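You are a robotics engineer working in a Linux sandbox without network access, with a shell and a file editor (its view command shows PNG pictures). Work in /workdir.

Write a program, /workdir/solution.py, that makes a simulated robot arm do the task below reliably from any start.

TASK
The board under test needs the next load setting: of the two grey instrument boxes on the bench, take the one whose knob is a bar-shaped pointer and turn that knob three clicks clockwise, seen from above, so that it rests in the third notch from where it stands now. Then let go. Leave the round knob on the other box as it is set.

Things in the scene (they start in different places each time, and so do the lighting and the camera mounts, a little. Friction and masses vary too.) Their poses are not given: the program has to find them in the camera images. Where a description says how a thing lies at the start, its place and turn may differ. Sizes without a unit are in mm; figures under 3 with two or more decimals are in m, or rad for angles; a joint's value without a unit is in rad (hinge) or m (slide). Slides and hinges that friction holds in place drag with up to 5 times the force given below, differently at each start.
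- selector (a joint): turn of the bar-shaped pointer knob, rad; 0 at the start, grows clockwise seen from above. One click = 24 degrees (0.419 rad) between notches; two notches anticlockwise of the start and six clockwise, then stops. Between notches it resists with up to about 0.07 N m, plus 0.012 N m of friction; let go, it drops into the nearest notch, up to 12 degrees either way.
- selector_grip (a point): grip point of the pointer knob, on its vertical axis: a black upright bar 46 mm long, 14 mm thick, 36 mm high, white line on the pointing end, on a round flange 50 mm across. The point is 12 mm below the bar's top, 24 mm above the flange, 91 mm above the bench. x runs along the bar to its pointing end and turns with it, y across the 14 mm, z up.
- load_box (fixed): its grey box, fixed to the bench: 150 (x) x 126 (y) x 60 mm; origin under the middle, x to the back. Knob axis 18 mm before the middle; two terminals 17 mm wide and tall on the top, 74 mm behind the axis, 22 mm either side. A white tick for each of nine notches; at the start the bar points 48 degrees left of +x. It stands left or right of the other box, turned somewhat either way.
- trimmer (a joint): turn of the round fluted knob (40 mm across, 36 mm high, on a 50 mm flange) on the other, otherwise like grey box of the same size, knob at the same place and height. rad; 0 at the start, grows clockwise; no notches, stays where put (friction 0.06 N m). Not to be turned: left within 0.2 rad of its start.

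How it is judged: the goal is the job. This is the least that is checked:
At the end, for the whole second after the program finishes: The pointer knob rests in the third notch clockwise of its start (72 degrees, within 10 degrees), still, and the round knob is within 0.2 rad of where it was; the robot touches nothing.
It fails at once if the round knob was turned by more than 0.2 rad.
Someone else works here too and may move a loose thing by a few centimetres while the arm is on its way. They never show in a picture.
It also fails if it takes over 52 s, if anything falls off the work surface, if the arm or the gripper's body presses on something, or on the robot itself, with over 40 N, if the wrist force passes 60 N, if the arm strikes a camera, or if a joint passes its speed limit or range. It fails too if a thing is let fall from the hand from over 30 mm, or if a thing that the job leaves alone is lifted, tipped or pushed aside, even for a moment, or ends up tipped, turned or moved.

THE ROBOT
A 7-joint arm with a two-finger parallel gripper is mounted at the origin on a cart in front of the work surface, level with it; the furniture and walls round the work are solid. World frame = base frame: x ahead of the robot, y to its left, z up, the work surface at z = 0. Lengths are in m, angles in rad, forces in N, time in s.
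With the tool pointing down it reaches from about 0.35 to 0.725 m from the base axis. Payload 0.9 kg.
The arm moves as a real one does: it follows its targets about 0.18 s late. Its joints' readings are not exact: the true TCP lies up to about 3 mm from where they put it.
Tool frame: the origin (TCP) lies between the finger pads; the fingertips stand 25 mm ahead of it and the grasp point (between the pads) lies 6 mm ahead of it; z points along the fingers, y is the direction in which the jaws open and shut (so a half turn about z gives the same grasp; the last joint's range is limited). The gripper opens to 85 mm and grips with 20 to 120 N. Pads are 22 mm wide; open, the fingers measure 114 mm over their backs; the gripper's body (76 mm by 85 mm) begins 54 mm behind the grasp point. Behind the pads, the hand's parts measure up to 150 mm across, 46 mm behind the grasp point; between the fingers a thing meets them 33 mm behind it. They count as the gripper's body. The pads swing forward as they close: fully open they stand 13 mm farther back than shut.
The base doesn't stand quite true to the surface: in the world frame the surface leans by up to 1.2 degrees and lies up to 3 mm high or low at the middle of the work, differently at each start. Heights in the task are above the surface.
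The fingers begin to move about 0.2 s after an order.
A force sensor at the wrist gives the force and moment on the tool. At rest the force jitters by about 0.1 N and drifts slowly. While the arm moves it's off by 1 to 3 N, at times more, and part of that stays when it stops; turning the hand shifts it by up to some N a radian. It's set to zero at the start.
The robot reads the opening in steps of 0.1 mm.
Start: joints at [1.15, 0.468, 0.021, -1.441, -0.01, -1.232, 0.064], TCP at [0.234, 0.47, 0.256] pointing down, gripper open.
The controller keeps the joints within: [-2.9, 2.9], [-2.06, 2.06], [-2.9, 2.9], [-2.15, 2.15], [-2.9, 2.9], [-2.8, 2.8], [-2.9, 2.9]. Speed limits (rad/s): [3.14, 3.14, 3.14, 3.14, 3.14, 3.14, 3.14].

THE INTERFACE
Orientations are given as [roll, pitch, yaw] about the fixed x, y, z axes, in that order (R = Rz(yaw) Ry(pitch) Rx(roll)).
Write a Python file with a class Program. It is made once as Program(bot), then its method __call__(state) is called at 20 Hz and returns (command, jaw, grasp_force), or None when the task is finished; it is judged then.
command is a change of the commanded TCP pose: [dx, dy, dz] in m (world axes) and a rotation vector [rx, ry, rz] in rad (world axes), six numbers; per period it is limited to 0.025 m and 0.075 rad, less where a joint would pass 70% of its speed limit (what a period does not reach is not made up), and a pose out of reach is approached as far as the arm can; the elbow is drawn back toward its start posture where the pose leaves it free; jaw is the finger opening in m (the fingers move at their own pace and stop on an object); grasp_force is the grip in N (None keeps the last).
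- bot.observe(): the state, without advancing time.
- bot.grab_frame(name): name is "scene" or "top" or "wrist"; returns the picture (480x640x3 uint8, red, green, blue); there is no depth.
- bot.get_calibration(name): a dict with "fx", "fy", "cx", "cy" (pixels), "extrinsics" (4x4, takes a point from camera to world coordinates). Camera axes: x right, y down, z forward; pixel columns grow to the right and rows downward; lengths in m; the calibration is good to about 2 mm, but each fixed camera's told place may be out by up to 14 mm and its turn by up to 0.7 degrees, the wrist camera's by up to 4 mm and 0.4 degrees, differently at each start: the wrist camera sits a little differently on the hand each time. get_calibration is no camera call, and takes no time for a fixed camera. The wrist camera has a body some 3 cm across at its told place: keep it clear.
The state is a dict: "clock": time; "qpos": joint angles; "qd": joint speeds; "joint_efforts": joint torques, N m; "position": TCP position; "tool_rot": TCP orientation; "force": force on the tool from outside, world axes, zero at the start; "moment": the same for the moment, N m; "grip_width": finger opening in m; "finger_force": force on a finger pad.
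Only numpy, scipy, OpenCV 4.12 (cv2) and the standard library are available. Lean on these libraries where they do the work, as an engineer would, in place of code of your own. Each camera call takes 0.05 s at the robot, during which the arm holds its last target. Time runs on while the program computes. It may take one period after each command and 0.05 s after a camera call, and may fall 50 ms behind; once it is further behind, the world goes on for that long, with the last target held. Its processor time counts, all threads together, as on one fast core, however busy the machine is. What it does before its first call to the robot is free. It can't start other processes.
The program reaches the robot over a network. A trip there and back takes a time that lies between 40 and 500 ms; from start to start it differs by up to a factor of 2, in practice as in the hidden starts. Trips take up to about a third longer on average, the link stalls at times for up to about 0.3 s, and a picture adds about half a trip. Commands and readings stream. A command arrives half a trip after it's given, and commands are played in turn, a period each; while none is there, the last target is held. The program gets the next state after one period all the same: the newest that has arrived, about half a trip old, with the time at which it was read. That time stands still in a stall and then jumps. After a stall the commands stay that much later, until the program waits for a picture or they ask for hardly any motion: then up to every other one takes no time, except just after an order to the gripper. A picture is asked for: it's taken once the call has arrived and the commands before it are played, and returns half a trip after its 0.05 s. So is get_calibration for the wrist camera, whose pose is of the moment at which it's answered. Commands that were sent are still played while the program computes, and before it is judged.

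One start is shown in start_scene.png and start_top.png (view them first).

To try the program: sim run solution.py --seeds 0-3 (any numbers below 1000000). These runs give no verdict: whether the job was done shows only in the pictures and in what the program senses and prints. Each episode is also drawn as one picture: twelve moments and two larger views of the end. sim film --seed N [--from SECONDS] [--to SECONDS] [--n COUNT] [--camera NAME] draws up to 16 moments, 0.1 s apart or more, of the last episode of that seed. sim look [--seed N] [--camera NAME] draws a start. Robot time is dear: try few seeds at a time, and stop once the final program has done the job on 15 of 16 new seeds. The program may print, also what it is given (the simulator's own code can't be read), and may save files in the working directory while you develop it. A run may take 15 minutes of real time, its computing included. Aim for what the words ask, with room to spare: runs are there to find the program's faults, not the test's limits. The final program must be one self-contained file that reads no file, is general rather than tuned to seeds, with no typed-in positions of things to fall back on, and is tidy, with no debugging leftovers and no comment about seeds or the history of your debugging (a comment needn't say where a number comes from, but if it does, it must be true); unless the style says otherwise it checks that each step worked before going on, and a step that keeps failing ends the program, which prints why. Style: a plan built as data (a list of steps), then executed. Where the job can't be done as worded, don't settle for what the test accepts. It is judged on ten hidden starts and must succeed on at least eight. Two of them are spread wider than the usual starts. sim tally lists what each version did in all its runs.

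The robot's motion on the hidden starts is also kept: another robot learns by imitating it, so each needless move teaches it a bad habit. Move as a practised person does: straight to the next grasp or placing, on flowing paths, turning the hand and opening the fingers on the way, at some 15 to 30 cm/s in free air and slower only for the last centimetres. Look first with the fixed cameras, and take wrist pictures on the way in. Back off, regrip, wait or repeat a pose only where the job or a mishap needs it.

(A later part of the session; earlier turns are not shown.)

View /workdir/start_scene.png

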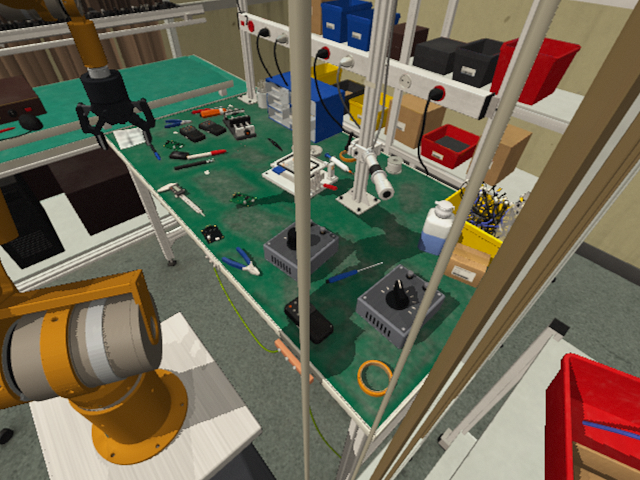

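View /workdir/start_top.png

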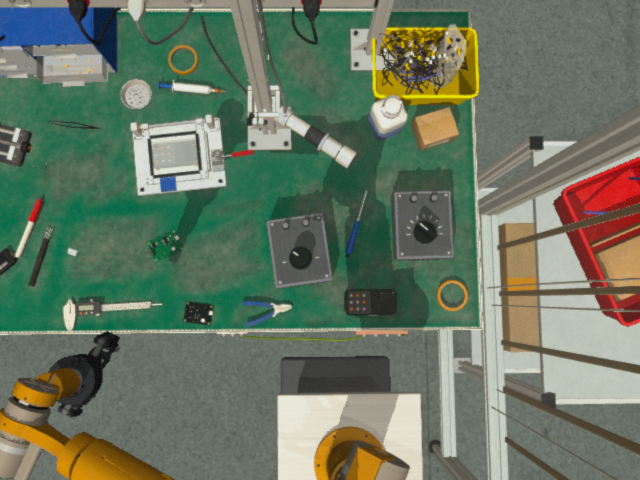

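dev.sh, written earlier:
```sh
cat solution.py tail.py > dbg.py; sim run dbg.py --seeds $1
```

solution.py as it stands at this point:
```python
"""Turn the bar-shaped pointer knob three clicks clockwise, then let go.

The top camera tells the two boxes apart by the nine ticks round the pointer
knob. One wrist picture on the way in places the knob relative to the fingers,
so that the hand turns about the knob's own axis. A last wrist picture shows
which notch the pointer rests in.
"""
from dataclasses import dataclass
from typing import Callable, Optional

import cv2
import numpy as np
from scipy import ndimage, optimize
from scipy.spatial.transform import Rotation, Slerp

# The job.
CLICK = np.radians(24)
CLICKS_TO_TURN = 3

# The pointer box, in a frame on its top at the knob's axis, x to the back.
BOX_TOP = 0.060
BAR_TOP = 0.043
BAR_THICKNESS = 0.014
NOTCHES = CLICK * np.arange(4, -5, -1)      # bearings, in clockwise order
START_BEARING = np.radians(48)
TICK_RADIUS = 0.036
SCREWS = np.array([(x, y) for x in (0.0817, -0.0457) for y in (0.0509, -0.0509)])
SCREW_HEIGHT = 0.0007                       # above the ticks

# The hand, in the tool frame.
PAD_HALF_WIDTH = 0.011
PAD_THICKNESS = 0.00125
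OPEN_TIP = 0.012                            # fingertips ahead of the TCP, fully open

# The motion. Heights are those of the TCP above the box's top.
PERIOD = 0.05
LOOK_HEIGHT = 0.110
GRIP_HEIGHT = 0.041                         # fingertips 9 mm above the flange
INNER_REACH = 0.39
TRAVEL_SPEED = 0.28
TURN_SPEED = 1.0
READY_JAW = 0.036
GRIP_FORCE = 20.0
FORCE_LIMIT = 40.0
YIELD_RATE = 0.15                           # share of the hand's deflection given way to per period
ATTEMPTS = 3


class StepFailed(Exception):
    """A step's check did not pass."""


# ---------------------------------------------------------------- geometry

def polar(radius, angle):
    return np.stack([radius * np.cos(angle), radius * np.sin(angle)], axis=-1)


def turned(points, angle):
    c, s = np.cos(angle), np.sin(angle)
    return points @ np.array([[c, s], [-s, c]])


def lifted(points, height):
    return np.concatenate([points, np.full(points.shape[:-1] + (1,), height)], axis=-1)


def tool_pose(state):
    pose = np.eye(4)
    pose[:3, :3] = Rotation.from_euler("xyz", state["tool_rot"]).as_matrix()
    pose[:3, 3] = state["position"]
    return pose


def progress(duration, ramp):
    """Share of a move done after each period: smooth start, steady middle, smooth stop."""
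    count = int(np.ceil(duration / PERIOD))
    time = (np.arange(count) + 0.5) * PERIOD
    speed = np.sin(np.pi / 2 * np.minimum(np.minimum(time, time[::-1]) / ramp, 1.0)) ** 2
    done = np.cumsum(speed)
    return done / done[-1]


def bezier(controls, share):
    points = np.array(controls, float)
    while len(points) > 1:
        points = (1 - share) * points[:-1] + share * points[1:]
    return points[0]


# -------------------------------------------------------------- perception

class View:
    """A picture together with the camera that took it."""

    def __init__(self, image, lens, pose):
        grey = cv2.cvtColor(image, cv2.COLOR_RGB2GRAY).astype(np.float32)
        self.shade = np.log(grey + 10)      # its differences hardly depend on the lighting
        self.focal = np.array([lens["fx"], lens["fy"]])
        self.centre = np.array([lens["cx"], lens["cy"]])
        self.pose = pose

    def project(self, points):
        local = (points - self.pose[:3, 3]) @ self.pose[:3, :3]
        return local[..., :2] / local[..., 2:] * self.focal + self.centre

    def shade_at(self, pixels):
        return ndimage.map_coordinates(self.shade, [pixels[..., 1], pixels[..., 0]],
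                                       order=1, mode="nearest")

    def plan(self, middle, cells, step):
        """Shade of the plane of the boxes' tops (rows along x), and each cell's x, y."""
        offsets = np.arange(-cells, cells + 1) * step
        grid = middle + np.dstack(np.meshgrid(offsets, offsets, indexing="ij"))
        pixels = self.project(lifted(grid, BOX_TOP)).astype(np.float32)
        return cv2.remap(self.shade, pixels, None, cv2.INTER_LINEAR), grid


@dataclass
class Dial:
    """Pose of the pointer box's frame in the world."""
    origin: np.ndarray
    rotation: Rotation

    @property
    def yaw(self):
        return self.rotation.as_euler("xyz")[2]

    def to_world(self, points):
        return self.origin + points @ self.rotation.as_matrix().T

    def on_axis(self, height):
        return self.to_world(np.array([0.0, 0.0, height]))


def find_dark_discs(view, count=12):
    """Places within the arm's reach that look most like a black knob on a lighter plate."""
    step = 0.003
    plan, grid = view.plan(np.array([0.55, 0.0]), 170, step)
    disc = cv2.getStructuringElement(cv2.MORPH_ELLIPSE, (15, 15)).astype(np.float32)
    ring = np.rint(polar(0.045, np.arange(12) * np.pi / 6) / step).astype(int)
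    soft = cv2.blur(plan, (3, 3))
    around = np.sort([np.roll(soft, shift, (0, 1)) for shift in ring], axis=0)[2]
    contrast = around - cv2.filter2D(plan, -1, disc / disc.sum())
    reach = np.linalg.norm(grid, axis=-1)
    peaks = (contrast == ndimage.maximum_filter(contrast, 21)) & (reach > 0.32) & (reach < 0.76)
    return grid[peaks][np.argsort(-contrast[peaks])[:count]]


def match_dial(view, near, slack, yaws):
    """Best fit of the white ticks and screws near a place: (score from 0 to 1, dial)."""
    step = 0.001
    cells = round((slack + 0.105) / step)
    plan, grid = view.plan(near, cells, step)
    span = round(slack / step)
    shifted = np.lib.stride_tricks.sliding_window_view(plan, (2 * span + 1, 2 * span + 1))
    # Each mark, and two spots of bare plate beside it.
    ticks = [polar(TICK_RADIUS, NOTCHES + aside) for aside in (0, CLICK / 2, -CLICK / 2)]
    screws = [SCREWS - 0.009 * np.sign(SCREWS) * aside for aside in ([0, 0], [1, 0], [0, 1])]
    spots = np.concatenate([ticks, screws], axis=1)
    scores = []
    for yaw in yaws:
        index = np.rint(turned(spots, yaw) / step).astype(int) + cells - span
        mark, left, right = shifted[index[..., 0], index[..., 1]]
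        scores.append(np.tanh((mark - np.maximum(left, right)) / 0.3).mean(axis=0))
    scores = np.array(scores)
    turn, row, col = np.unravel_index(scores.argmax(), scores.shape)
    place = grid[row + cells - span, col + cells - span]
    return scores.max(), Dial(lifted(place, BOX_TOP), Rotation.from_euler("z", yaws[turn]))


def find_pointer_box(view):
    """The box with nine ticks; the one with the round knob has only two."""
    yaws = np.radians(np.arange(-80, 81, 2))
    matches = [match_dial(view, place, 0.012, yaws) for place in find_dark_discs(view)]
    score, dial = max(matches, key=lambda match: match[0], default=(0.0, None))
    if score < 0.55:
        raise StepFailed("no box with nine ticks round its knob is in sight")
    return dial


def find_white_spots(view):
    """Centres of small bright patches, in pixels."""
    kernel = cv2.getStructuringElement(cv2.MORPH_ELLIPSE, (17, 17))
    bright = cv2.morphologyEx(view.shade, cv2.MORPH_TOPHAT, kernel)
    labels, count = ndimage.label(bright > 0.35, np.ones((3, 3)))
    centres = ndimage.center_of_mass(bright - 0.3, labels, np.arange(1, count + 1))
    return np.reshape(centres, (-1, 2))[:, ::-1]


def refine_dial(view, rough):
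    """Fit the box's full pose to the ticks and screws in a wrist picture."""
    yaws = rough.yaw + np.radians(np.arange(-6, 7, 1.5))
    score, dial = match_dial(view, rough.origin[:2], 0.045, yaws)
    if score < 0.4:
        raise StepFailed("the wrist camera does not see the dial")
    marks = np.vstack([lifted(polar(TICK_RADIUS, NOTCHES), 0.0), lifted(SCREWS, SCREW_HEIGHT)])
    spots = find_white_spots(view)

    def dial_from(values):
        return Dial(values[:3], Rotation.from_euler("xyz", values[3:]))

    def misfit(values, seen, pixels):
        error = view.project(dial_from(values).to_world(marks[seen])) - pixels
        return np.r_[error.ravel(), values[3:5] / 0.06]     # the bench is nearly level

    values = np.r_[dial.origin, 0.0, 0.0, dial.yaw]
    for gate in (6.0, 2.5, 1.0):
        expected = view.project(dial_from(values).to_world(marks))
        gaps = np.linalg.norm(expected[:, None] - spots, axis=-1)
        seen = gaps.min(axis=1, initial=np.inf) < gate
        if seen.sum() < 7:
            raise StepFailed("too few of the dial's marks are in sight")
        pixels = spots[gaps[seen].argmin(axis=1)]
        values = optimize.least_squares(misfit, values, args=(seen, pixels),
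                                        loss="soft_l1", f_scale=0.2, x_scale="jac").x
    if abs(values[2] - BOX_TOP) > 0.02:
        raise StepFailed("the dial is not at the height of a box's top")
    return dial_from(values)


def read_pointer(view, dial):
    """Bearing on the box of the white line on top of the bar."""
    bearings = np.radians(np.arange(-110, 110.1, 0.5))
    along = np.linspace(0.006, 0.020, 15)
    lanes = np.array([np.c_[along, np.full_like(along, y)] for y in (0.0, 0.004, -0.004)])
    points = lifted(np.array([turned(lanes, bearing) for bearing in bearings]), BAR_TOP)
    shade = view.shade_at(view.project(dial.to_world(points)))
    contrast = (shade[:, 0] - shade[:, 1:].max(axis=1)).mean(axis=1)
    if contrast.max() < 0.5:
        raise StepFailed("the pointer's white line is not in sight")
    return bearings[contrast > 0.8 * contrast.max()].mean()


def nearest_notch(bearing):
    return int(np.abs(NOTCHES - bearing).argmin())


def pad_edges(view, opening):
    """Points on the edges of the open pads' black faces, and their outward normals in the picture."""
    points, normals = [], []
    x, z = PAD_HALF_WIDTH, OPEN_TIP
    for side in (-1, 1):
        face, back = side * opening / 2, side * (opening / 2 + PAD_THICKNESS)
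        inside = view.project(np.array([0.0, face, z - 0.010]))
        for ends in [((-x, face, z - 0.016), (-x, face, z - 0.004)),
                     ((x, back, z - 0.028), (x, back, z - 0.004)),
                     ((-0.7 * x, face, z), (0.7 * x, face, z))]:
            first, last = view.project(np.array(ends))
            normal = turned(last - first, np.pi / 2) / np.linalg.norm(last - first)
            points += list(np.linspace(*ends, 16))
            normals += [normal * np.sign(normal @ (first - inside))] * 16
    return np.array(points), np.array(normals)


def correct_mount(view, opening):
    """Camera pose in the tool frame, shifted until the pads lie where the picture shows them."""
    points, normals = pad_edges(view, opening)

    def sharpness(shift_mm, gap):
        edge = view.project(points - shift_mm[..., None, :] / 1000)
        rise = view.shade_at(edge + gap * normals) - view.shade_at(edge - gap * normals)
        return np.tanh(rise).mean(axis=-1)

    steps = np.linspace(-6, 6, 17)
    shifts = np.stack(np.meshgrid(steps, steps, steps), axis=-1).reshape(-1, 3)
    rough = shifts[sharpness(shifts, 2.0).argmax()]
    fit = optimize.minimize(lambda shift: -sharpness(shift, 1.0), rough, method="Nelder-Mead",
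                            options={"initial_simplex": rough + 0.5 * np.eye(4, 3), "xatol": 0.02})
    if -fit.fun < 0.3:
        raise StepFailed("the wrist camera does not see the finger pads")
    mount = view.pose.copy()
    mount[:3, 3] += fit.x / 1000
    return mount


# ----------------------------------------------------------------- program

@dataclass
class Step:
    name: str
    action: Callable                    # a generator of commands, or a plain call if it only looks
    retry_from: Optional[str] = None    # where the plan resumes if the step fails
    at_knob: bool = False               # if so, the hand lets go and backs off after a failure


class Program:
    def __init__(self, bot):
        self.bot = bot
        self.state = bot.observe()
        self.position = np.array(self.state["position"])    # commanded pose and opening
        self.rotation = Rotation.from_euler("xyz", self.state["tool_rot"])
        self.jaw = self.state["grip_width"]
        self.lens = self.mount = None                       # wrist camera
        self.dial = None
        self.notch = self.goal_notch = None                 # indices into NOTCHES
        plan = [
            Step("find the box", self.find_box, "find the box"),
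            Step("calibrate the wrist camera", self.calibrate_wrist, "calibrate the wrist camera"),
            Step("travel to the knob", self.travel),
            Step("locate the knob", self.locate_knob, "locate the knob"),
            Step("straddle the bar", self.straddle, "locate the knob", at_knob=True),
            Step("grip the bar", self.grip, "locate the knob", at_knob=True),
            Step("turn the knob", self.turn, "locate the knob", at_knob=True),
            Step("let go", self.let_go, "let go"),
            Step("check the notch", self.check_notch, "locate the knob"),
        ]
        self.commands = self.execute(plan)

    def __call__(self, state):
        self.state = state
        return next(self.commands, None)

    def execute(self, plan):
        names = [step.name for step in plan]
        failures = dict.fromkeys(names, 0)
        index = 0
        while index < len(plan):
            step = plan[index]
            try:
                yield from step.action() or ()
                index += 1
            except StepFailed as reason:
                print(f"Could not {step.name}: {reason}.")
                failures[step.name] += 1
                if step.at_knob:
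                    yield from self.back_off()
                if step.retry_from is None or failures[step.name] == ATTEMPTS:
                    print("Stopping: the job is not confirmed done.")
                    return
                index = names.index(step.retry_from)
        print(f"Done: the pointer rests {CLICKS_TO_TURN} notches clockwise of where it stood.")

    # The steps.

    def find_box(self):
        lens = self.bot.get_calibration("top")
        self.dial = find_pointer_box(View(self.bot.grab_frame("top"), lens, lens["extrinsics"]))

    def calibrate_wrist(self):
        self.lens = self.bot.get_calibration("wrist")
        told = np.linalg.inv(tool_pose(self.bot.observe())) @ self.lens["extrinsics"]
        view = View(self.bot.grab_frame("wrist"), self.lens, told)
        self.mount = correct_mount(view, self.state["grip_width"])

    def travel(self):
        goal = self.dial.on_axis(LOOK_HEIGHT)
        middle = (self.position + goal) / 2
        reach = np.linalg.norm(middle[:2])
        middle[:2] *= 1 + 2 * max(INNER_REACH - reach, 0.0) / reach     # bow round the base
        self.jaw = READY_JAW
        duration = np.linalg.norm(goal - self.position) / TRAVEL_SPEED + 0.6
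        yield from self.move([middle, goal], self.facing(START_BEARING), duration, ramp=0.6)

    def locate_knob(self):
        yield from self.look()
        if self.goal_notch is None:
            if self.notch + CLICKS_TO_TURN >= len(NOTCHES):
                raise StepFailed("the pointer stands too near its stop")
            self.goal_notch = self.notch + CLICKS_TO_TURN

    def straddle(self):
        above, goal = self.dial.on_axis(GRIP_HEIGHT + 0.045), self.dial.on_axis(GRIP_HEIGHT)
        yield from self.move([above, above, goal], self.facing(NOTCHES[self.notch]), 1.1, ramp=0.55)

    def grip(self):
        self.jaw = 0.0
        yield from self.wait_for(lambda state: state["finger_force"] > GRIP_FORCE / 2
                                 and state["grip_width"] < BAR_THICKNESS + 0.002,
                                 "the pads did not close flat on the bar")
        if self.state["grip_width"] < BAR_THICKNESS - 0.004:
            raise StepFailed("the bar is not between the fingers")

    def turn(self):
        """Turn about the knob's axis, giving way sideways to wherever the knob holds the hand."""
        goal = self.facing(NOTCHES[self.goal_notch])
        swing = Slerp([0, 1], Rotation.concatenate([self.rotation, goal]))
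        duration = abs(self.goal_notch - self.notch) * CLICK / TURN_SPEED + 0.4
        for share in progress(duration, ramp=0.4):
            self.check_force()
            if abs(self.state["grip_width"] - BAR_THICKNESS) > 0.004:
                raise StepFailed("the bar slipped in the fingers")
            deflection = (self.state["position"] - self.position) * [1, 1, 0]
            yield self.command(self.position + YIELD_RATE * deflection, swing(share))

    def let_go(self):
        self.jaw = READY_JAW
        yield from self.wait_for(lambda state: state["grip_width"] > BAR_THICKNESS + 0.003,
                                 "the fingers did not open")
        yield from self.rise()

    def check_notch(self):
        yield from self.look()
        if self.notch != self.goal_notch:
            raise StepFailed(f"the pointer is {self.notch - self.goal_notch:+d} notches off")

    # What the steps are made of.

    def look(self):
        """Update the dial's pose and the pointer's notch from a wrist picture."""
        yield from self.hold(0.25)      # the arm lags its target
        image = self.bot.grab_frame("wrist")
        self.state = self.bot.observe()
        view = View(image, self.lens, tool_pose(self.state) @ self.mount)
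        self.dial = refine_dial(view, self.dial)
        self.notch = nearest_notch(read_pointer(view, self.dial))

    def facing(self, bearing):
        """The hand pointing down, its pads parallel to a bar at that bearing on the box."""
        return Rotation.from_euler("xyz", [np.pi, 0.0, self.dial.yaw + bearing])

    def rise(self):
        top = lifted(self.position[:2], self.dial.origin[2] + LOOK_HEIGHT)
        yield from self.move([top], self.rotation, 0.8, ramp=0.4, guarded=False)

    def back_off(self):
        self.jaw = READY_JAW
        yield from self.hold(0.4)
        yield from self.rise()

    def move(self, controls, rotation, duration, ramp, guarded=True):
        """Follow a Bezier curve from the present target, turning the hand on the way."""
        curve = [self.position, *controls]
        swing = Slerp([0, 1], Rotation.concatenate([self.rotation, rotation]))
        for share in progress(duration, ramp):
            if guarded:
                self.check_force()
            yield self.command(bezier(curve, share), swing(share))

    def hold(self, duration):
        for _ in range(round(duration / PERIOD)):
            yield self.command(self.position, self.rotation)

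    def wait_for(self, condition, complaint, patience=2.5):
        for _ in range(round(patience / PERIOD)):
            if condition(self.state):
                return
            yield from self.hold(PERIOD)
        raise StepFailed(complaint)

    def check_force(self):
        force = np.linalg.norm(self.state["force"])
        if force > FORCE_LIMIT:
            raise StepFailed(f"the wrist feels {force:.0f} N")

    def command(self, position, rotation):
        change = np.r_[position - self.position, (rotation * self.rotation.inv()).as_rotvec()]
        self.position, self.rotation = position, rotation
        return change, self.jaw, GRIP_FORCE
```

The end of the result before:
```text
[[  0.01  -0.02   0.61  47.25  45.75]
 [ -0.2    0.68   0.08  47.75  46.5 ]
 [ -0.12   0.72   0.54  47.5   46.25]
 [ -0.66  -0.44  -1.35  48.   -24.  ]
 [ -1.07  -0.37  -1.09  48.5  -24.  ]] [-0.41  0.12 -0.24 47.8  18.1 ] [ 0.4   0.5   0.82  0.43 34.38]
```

```bash
cd /workdir; cat > an2.py <<'E'
import pickle,glob,sys,numpy as np,cv2
from solution import *
np.set_printoptions(suppress=True,precision=1,linewidth=170)
fs=sorted(glob.glob('data/r_*'))[-int(sys.argv[1]):]
rows=[]
for f in fs:
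    d=pickle.load(open(f,'rb'));L=d['log']
    F=np.array([l[0]['force']@tool_pose(l[0])[:3,:3] for l in L]);g=np.array([l[0]['finger_force']>1 for l in L]);P=np.array([l[0]['position'] for l in L]);q=np.array([l[0]['qpos'] for l in L])
    C=np.array([l[1] for l in L])
    print('free %.1f'%np.linalg.norm(F[~g],axis=1).max(),'grip',F[g][2],F[g][len(F[g])//2],F[g][-2],'yielded',(C[g][-1]-C[g][0])*1e3,'rmin %.3f'%np.hypot(P[:,0],P[:,1]).min(),'q4 %.2f q7 %.2f'%(abs(q[:,3]).max(),abs(q[:,6]).max()),'endF',F[-1])
    rows.append(np.hstack([f[1][130:370,190:430] for f in (d['frames'][2],d['frames'][-1])]))
while len(rows)%4: rows.append(rows[0]*0)
cv2.imwrite('m.png',np.vstack([np.hstack(rows[i:i+4]) for i in range(0,len(rows),4)])[...,::-1])
E
for s in 1 26 32-33; do sh dev.sh $s; done; python3 an2.py 4
```

View /workdir/m.png

```text
seed 1: ran (11.92 s, 0.21 s of it while the program computed)
  peaks (forces smoothed over 0.04 s; joint_speed as a share of its limit): {'wrist_N': 26.25, 'joint_speed': 0.26}
  printed:
    look [ 546.8 -133.6   61.4] [ 0.1  0.8 38.9] bearing 47.5 off [0.1 0.7 0.8]
    look [ 546.7 -132.6   62.4] [ 0.4  0.7 38.8] bearing -23.8 off [0.6 0.2 0.5]
    Done: the pointer rests 3 notches clockwise of where it stood.
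seed 1 drawn, picture: /workdir/pics/film_8_1.png
1 run
seed 26: ran (10.87 s, 0.31 s of it while the program computed)
  peaks (forces smoothed over 0.04 s; joint_speed as a share of its limit): {'wrist_N': 22.14, 'joint_speed': 0.27}
  printed:
    look [596.2  89.5  59.6] [-0.8  0.2  5.6] bearing 47.5 off [-0.2  0.8  0.9]
    look [596.3  91.   60.1] [ 0.2 -0.1  5.4] bearing -23.2 off [0.5 0.4 0.5]
    Done: the pointer rests 3 notches clockwise of where it stood.
seed 26 drawn, picture: /workdir/pics/film_9_26.png
1 run
seed 32: ran (12.54 s, 0.21 s of it while the program computed)
  peaks (forces smoothed over 0.04 s; joint_speed as a share of its limit): {'wrist_N': 23.3, 'joint_speed': 0.26}
  printed:
    look [560.9 -23.5  64.1] [-0.4 -0.7 11.5] bearing 47.5 off [0.  0.6 0.8]
    look [561.4 -22.6  65.3] [-0.3 -0.7 11.4] bearing -24.5 off [0.5 0.3 0.5]
    Done: the pointer rests 3 notches clockwise of where it stood.
seed 33: ran (12.17 s, 0.29 s of it while the program computed)
  peaks (forces smoothed over 0.04 s; joint_speed as a share of its limit): {'wrist_N': 21.81, 'joint_speed': 0.27}
  printed:
    look [ 574.4 -221.7   61.7] [-0.5  0.7 -2.4] bearing 48.0 off [0.1 0.6 0.9]
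    look [ 574.6 -221.2   62.8] [-0.4  0.5 -2.4] bearing -24.0 off [0.6 0.1 0.6]
    Done: the pointer rests 3 notches clockwise of where it stood.
seed 32 drawn, picture: /workdir/pics/film_11_32.png
seed 33 drawn, picture: /workdir/pics/film_11_33.png
2 run
free 2.8 grip [  2.7  -4.8 -17.2] [  1.8  -4.4 -13.7] [ -2.1  -4.9 -13.9] yielded [-0.8  0.2  0. ] rmin 0.425 q4 1.80 q7 1.72 endF [-0.2 -0.3 -0.3]
free 10.0 grip [ -3.6  -6.3 -14.7] [ -1.9  -3.9 -10.4] [ -6.5   0.1 -16.5] yielded [0.2 0.2 0. ] rmin 0.491 q4 1.60 q7 0.74 endF [-0.   0.  -0.3]
free 2.2 grip [ -1.1  -7.  -17.1] [ 0.2 -3.3 -7.5] [ -4.9  -2.4 -14.5] yielded [-0.2  0.3  0. ] rmin 0.418 q4 1.80 q7 1.16 endF [-0.4 -0.2  0.8]
free 3.1 grip [ -2.   -7.4 -17.4] [ -0.4  -4.5 -11.1] [ -4.8  -2.6 -14.5] yielded [0.2 0.3 0. ] rmin 0.462 q4 1.69 q7 1.05 endF [-0.3 -0.9  0.2]
```

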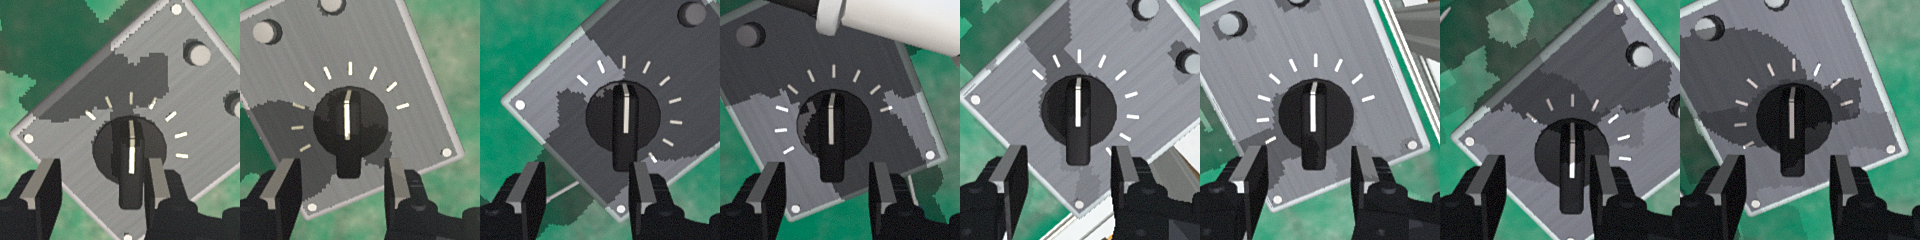

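```bash
cd /workdir; cat > t5.py <<'E'
import pickle,glob
from solution import *
np.set_printoptions(suppress=True,precision=1,linewidth=170)
fs=sorted(glob.glob('data/r_*'))
d=pickle.load(open(fs[-3],'rb'));e=pickle.load(open(fs[-2],'rb'))
for st,p,r,j in d['log']:
    if st['position'][2]<.14: print('%.2f'%st['clock'],st['force'],'%.1f'%st['finger_force'],(tool_pose(st)@d['mount'])[:3,3]*1e3)
cv2.imwrite('m.png',np.vstack([np.hstack([f[1] for f in x['frames'][2:4]]) for x in (d,e)])[...,::-1])
E
python3 t5.py | awk 'NR%3==0'
```

View /workdir/m.png

```bash
cd /workdir; sim film --seed 26 --from 6.5 --to 9 --n 6 --camera wrist
```

```text
5.25 [0.8 0.4 0.6] 0.0 [644.8 141.4 242.2]
5.37 [-2.3  1.7  0.8] 0.0 [643.9 141.7 229.3]
5.54 [ 0.  -0.1  0.3] 0.0 [644.3 140.4 219.4]
5.68 [-0.1  0.1 -0.1] 0.0 [644.3 140.4 217.9]
5.83 [-7.3  2.  10.7] 27.6 [644.1 140.7 217.5]
5.98 [-7.5  0.8 15.3] 28.0 [644.1 140.8 217.4]
6.12 [-8.6  0.8 18.5] 28.5 [644.2 140.8 217.3]
6.29 [-9.1  0.7 20.5] 28.8 [644.6 140.5 217.3]
6.45 [-1.2  2.5 10.2] 27.3 [646.9 137.9 217.4]
6.59 [-3.2  2.2  9.7] 27.3 [651.2 132.5 217.5]
6.72 [-4.4  2.6 10.3] 27.3 [655.5 126.2 217.6]
6.90 [-3.5  2.9  9.9] 27.4 [660.5 116.2 217.6]
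7.03 [-2.9  1.6 10.4] 27.4 [663.3 107.9 217.6]
7.16 [-3.7  2.3 11.3] 27.4 [664.9  99.6 217.6]
7.29 [-3.9  2.  10.4] 27.4 [665.6  90.7 217.6]
7.50 [-3.9  3.2 11.1] 27.5 [664.3  76.9 217.6]
7.63 [-4.   2.7 11.2] 27.5 [662.3  69.  217.6]
7.77 [-4.3  3.2 11.1] 27.6 [660.3  63.8 217.6]
7.95 [-6.3  1.9 16.5] 28.4 [659.2  61.2 217.6]
8.07 [ 0.1  0.  -1.1] 0.0 [659.3  61.3 216.1]
8.23 [-0.2 -0.  -0.1] 0.0 [659.   60.9 214.3]
8.38 [-0.2  0.3 -0.1] 0.0 [659.1  60.8 215.4]
8.53 [-0.5 -0.1 -0.4] 0.0 [659.4  60.9 217.8]
8.70 [-0.5  0.3  0.1] 0.0 [657.7  60.5 228.6]
8.85 [ 0.2  0.6 -0.3] 0.0 [658.8  60.8 251.1]
```

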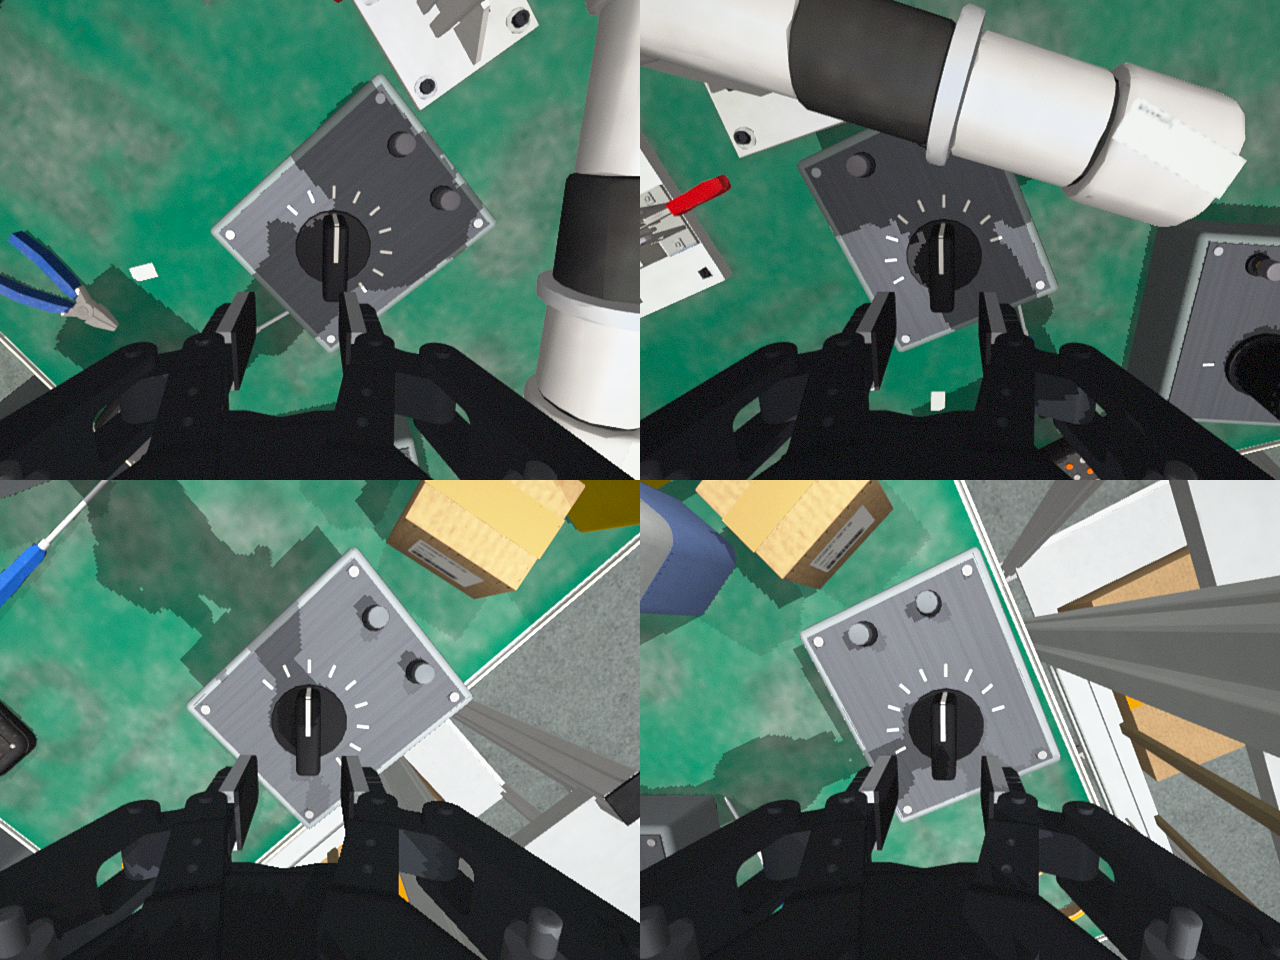

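```text
picture: /workdir/pics/part_0_26.png
```

View /workdir/pics/part_0_26.png

```bash
cd /workdir; sim film --seed 26 --from 7 --to 9 --n 4 --camera scene; cat > t6.py <<'E'
import pickle,glob
from solution import *
fs=sorted(glob.glob('data/r_*'))
d=pickle.load(open(fs[-3],'rb'));c=d['cal'][1][1]
V=[View(f[1],c,tool_pose(f[2])@d['mount']) for f in d['frames'][2:4]]
def ray(v,u):
    r=v.pose[:3,:3]@np.r_[(np.array(u)-v.centre)/v.focal,1];return v.pose[:3,3],r/np.linalg.norm(r)
# silhouette points of the black sleeve (ring end) and beyond
def fit(obs,x0):
    def res(p):
        a=np.array([p[0],0.06,p[1]]);dd=np.array([p[2],1,p[3]]);out=[]
        for i,u in obs:
            o,r=ray(V[i],u);n=np.cross(r,dd);out.append(abs((a-o)@n)/np.linalg.norm(n)-p[4])
        return np.array(out)*1e3
    f=optimize.least_squares(res,x0);print(f.x,f.fun)
fit([(0,(567,177)),(0,(553,272)),(1,(158,101)),(1,(286,141)),(1,(225,0)),(1,(318,16))],[.66,.18,.6,.1,.017])
E
python3 t6.py
```

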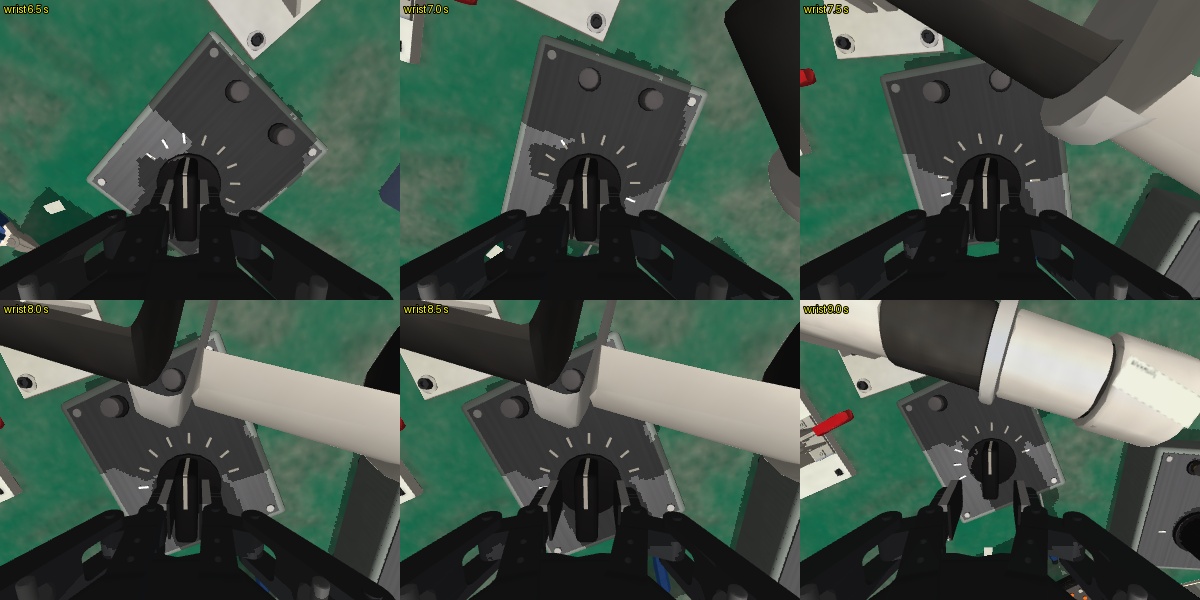

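```text
picture: /workdir/pics/part_1_26.png
[ 6.59832589e-01  2.85881576e-01 -4.00423599e-01  9.99793374e-03
  1.28581729e-11] [-9.18219213e-09 -5.32940495e-09  1.54226722e-08  4.02687684e-09
  2.29527245e-08 -2.34715090e-09]
```

```bash
cd /workdir; cat >> t6.py <<'E'
print('--')
def fit2(obs,R):
    def res(p):
        a=np.array([p[0],0.06,p[1]]);dd=np.array([p[2],1,p[3]]);out=[]
        for i,u,s in obs:
            o,r=ray(V[i],u);n=np.cross(r,dd);out.append((a-o)@n/np.linalg.norm(n)*s-p[4])
        return np.array(out)*1e3
    f=optimize.least_squares(res,[.66,.19,.6,0,R]);print(f.x,f.fun)
fit2([(0,(567,177),1),(0,(553,272),1),(1,(158,101),1),(1,(286,141),1),(1,(245,0),-1),(1,(312,16),-1)],.014)
# ring: centre by intersecting rays to its two extremes in view 1, radius 19 mm
for a,b,R in [((335,4),(297,164),.019),((488,63),(432,188),.017)]:
  o,r1=ray(V[1],a);_,r2=ray(V[1],b);m=(r1+r2)/np.linalg.norm(r1+r2);print(o,o+m*R/np.sin(np.arccos(r1@r2)/2))
cv2.imwrite('m.png',cv2.resize(np.hstack([d['frames'][2][1][:,440:],d['frames'][3][1]])[...,::-1],None,fx=2,fy=2))
E
python3 t6.py
```

View /workdir/pics/part_1_26.png

```text
[ 6.59832589e-01  2.85881576e-01 -4.00423599e-01  9.99793374e-03
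  1.28581729e-11] [-9.18219213e-09 -5.32940495e-09  1.54226722e-08  4.02687684e-09
  2.29527245e-08 -2.34715090e-09]
--
[ 0.67649462  0.1825275   0.69614993 -0.04861308  0.0152815 ] [-0.14178848  0.15207361 -0.13734634  0.12710133 -0.53623668  0.53619656]
[0.65941832 0.06103457 0.28589192] [0.67288984 0.05705281 0.18831945]
[0.65941832 0.06103457 0.28589192] [0.65142236 0.02245847 0.18374427]
```

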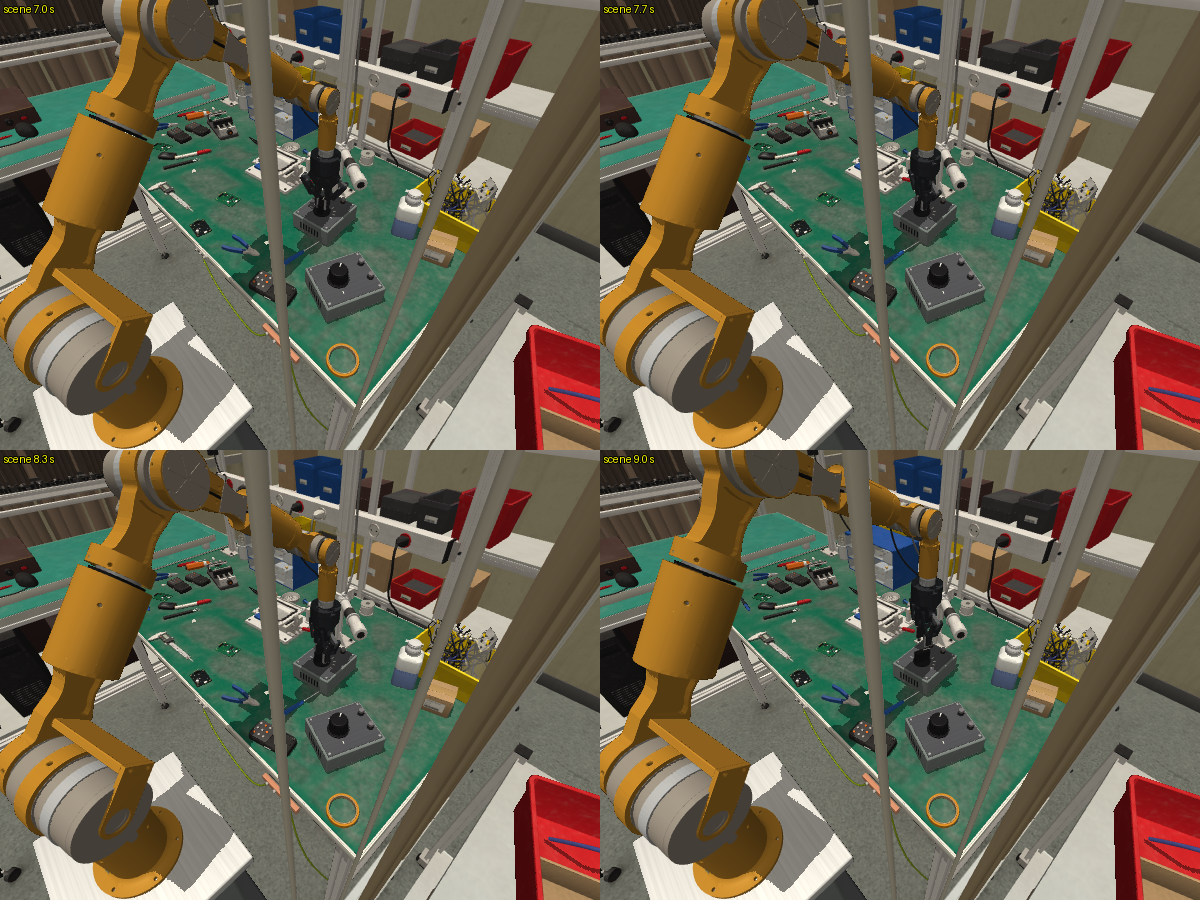

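```bash
cd /workdir; python3 - <<'E'
s=open('solution.py').read()
def rep(a,b):
    global s
    assert a in s,a
    s=s.replace(a,b)
rep("""# The motion. Heights are those of the TCP above the box's top.
PERIOD = 0.05
LOOK_HEIGHT = 0.110
GRIP_HEIGHT = 0.041                         # fingertips 9 mm above the flange
INNER_REACH = 0.39
""","""# The motion.
PERIOD = 0.05
GRIP_HEIGHT = 0.044                         # TCP above the box: fingertips 12 mm off the flange
LOOK_DISTANCE = 0.067                       # from there back along the fingers
INNER_REACH = 0.39
LEAN_REACHES, MAX_LEAN = (0.54, 0.60), np.radians(12)
""")
rep("""        goal = self.dial.on_axis(LOOK_HEIGHT)
""","""        rotation = self.facing(START_BEARING)
        goal = self.stand_off(rotation, LOOK_DISTANCE)
""")
rep("self.facing(START_BEARING), duration","rotation, duration")
rep("""        above, goal = self.dial.on_axis(GRIP_HEIGHT + 0.045), self.dial.on_axis(GRIP_HEIGHT)
        yield from self.move([above, above, goal], self.facing(NOTCHES[self.notch]), 1.1, ramp=0.55)
""","""        rotation = self.facing(NOTCHES[self.notch])
        above, goal = self.stand_off(rotation, 0.045), self.stand_off(rotation, 0.0)
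        yield from self.move([above, above, goal], rotation, 1.1, ramp=0.55)
""")
rep('''        """The hand pointing down, its pads parallel to a bar at that bearing on the box."""
        return Rotation.from_euler("xyz", [np.pi, 0.0, self.dial.yaw + bearing])
''','''        """The hand pointing down, its pads parallel to a bar at that bearing on the box.

        Far out on the bench it leans back about the jaws' axis, which keeps the
        wrist camera clear of the equipment behind the boxes.
        """
        lean = np.interp(self.dial.origin[0], LEAN_REACHES, (0.0, MAX_LEAN))
        return Rotation.from_euler("xyz", [np.pi, -lean, self.dial.yaw + bearing])

    def stand_off(self, rotation, distance):
        """TCP position that far back along the fingers from the grip."""
        return self.dial.on_axis(GRIP_HEIGHT) - rotation.apply([0.0, 0.0, distance])
''')
rep("        top = lifted(self.position[:2], self.dial.origin[2] + LOOK_HEIGHT)\n","        top = self.stand_off(self.rotation, LOOK_DISTANCE)\n")
rep("(self.state[\"position\"] - self.position) * [1, 1, 0]","self.state[\"position\"] - self.position")
rep("giving way sideways to","giving way to")
open('solution.py','w').write(s)
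E
cat >> an2.py <<'E'
for f in fs:
    d=pickle.load(open(f,'rb'));cam=np.array([(tool_pose(l[0])@d['mount'])[:3,3] for l in d['log']])
    tube=np.linspace([.634,0,.184],[.735,.145,.184],50)
    print('cam clearance %.0f'%(1e3*(np.linalg.norm(cam[:,None]-tube,axis=-1).min()-.034)),end='; ')
E
for s in 26 32 14; do sh dev.sh $s; done; python3 an2.py 3
```

View /workdir/m.png

```text
seed 26: ran (10.74 s, 0.12 s of it while the program computed)
  peaks (forces smoothed over 0.04 s; joint_speed as a share of its limit): {'wrist_N': 25.63, 'joint_speed': 0.31}
  printed:
    look [596.4  89.2  59.5] [-0.5  0.2  5.6] bearing 48.0 off [-0.2  0.9  0.9]
    look [597.2  90.2  61.2] [-0.  -0.1  5.5] bearing -24.2 off [1.2 1.8 1.1]
    Done: the pointer rests 3 notches clockwise of where it stood.
seed 26 drawn, picture: /workdir/pics/film_12_26.png
1 run
seed 32: ran (12.61 s, 0.24 s of it while the program computed)
  peaks (forces smoothed over 0.04 s; joint_speed as a share of its limit): {'wrist_N': 23.95, 'joint_speed': 0.28}
  printed:
    look [561.  -23.5  64. ] [-0.4 -0.5 11.5] bearing 48.0 off [0.  0.6 0.8]
    look [561.8 -22.7  65.6] [-0.1 -0.9 11.4] bearing -23.8 off [1.  0.3 1. ]
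    Done: the pointer rests 3 notches clockwise of where it stood.
seed 32 drawn, picture: /workdir/pics/film_13_32.png
1 run
seed 14: ran (11.37 s, 0.33 s of it while the program computed)
  peaks (forces smoothed over 0.04 s; joint_speed as a share of its limit): {'wrist_N': 21.48, 'joint_speed': 0.28}
  printed:
    look [561.  -39.2  63.5] [-0.7 -0.5 16.2] bearing 48.0 off [-0.   0.7  0.8]
    look [561.5 -38.6  64.5] [-0.7 -0.7 16.2] bearing -24.0 off [0.9 0.3 0.8]
    Done: the pointer rests 3 notches clockwise of where it stood.
seed 14 drawn, picture: /workdir/pics/film_14_14.png
1 run
free 11.5 grip [ -1.5  -7.8 -20.6] [-2.4 -2.3 -2.6] [-2.4 -2.4 -6.4] yielded [0.2 0.7 1.3] rmin 0.488 q4 1.66 q7 0.90 endF [ 0.3 -0.6 -0.4]
free 2.9 grip [ -1.3  -7.7 -18.1] [ 0.6 -2.4 -3. ] [-1.7 -4.3 -6. ] yielded [0.1 0.3 1. ] rmin 0.460 q4 1.72 q7 1.12 endF [-0.1  0.4  0.2]
free 2.6 grip [-0.  -4.4 -9. ] [ 0.4 -1.5 -2.2] [ 1.5 -3.  -3.2] yielded [0.6 0.3 1. ] rmin 0.453 q4 1.74 q7 1.24 endF [-0.7  0.3  0.3]
cam clearance 25; cam clearance 15; cam clearance 17;
```

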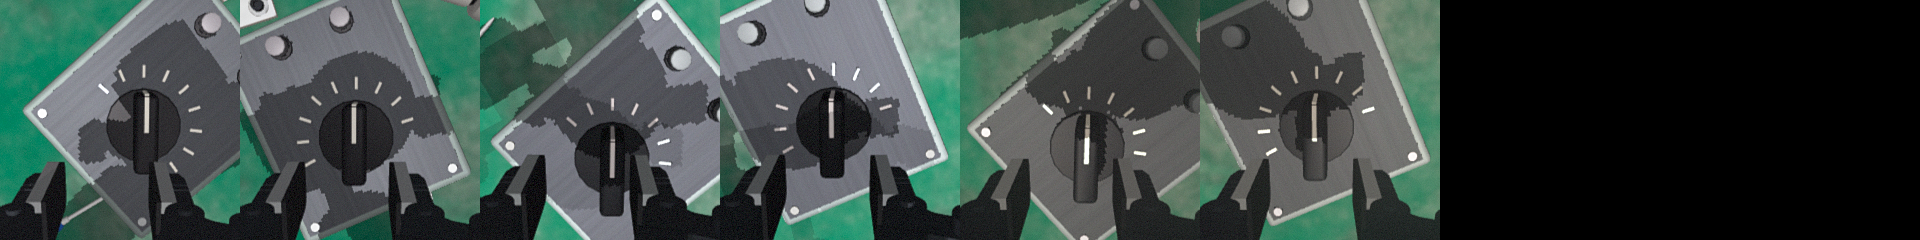

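```bash
cd /workdir; python3 - <<'E'
s=open('solution.py').read()
def rep(a,b):
    global s
    assert a in s,a
    s=s.replace(a,b)
rep('''def refine_dial(view, rough):
    """Fit the box's full pose to the ticks and screws in a wrist picture."""
    yaws = rough.yaw + np.radians(np.arange(-6, 7, 1.5))
    score, dial = match_dial(view, rough.origin[:2], 0.045, yaws)
    if score < 0.4:
        raise StepFailed("the wrist camera does not see the dial")
''','''def find_dial_near(view, expected):
    """The dial in a wrist picture, allowing for the top camera's error."""
    yaws = expected.yaw + np.radians(np.arange(-6, 7, 1.5))
    score, dial = match_dial(view, expected.origin[:2], 0.045, yaws)
    if score < 0.3:
        raise StepFailed("the wrist camera does not see the dial")
    return dial


def refine_dial(view, dial):
    """Fit the box's full pose to the centres of its ticks and screws."""
''')
rep("        self.dial = refine_dial(view, self.dial)\n","        self.dial = find_dial_near(view, self.dial)     # kept for a retry if the rest fails\n        self.dial = refine_dial(view, self.dial)\n")
rep('self.locate_knob, "locate the knob"),','self.locate_knob, "locate the knob", at_knob=True),')
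rep("# if so, the hand lets go and backs off after a failure","# if so, the hand first opens and returns above the knob")
open('solution.py','w').write(s)
E
cat > fault.py <<'E'

_Q = Program
class Program(_Q):
    def find_box(s):
        super().find_box()
        a=s.dial.yaw+START_BEARING
        s.dial.origin[:2]+=turned(np.array(OFF),a)
    def turn(s):
        if SHORT and not hasattr(s,'once'):
            s.once=1; s.goal_notch-=1; yield from super().turn(); s.goal_notch+=1
        else: yield from super().turn()
E
(cat solution.py tail.py; echo "OFF=(0.022,0.022);SHORT=1"; cat fault.py) > f1.py; sim run f1.py --seeds 2
(cat solution.py tail.py; echo "OFF=(0.022,-0.022);SHORT=0"; cat fault.py) > f2.py; sim run f2.py --seeds 9;  python3 an2.py 2
```

View /workdir/m.png

```text
seed 2: ran (14.78 s, 0.28 s of it while the program computed)
  peaks (forces smoothed over 0.04 s; joint_speed as a share of its limit): {'wrist_N': 23.74, 'joint_speed': 0.26}
  printed:
    look [428.2 282.   63.9] [ 0.6 -0.6 -3.8] bearing 48.2 off [-0.2  0.6  0.8]
    look [428.  282.2  64.6] [ 0.4 -0.5 -3.8] bearing -0.2 off [0.2 0.3 0.3]
    Could not check the notch: the pointer is -1 notches off.
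    look [428.  282.3  64.4] [ 0.6 -0.4 -3.8] bearing -0.2 off [0.9 0.9 1.4]
    look [427.7 282.2  64.6] [ 0.6 -0.5 -3.8] bearing -25.2 off [0.  0.2 0.1]
    Done: the pointer rests 3 notches clockwise of where it stood.
seed 2 drawn, picture: /workdir/pics/film_15_2.png
1 run
seed 9: ran (13.41 s, 0.23 s of it while the program computed)
  peaks (forces smoothed over 0.04 s; joint_speed as a share of its limit): {'wrist_N': 20.77, 'joint_speed': 0.26}
  printed:
    Could not locate the knob: the pointer's white line is not in sight.
    look [ 439.1 -131.2   63.8] [-0.4  0.4  9.9] bearing 48.0 off [-0.1 -0.6  0.7]
    look [ 439.6 -132.    64.6] [-0.9  0.1  9.8] bearing -24.5 off [0.6 0.2 0.6]
    Done: the pointer rests 3 notches clockwise of where it stood.
seed 9 drawn, picture: /workdir/pics/film_16_9.png
1 run
free 2.2 grip [ -3.9  -1.4 -10.1] [-1.3 -0.8 -7.1] [-2.2  1.  -6.9] yielded [0.2 0.3 1.2] rmin 0.510 q4 1.67 q7 1.07 endF [ 0.4  1.  -0.4]
free 2.5 grip [ -0.9  -3.9 -11.5] [-0.2  0.8 -5. ] [-0.1  1.5 -6.7] yielded [ 0.7 -0.2  1.1] rmin 0.399 q4 1.87 q7 1.30 endF [-0.5  1.2 -0.2]
cam clearance 230; cam clearance 132;
```

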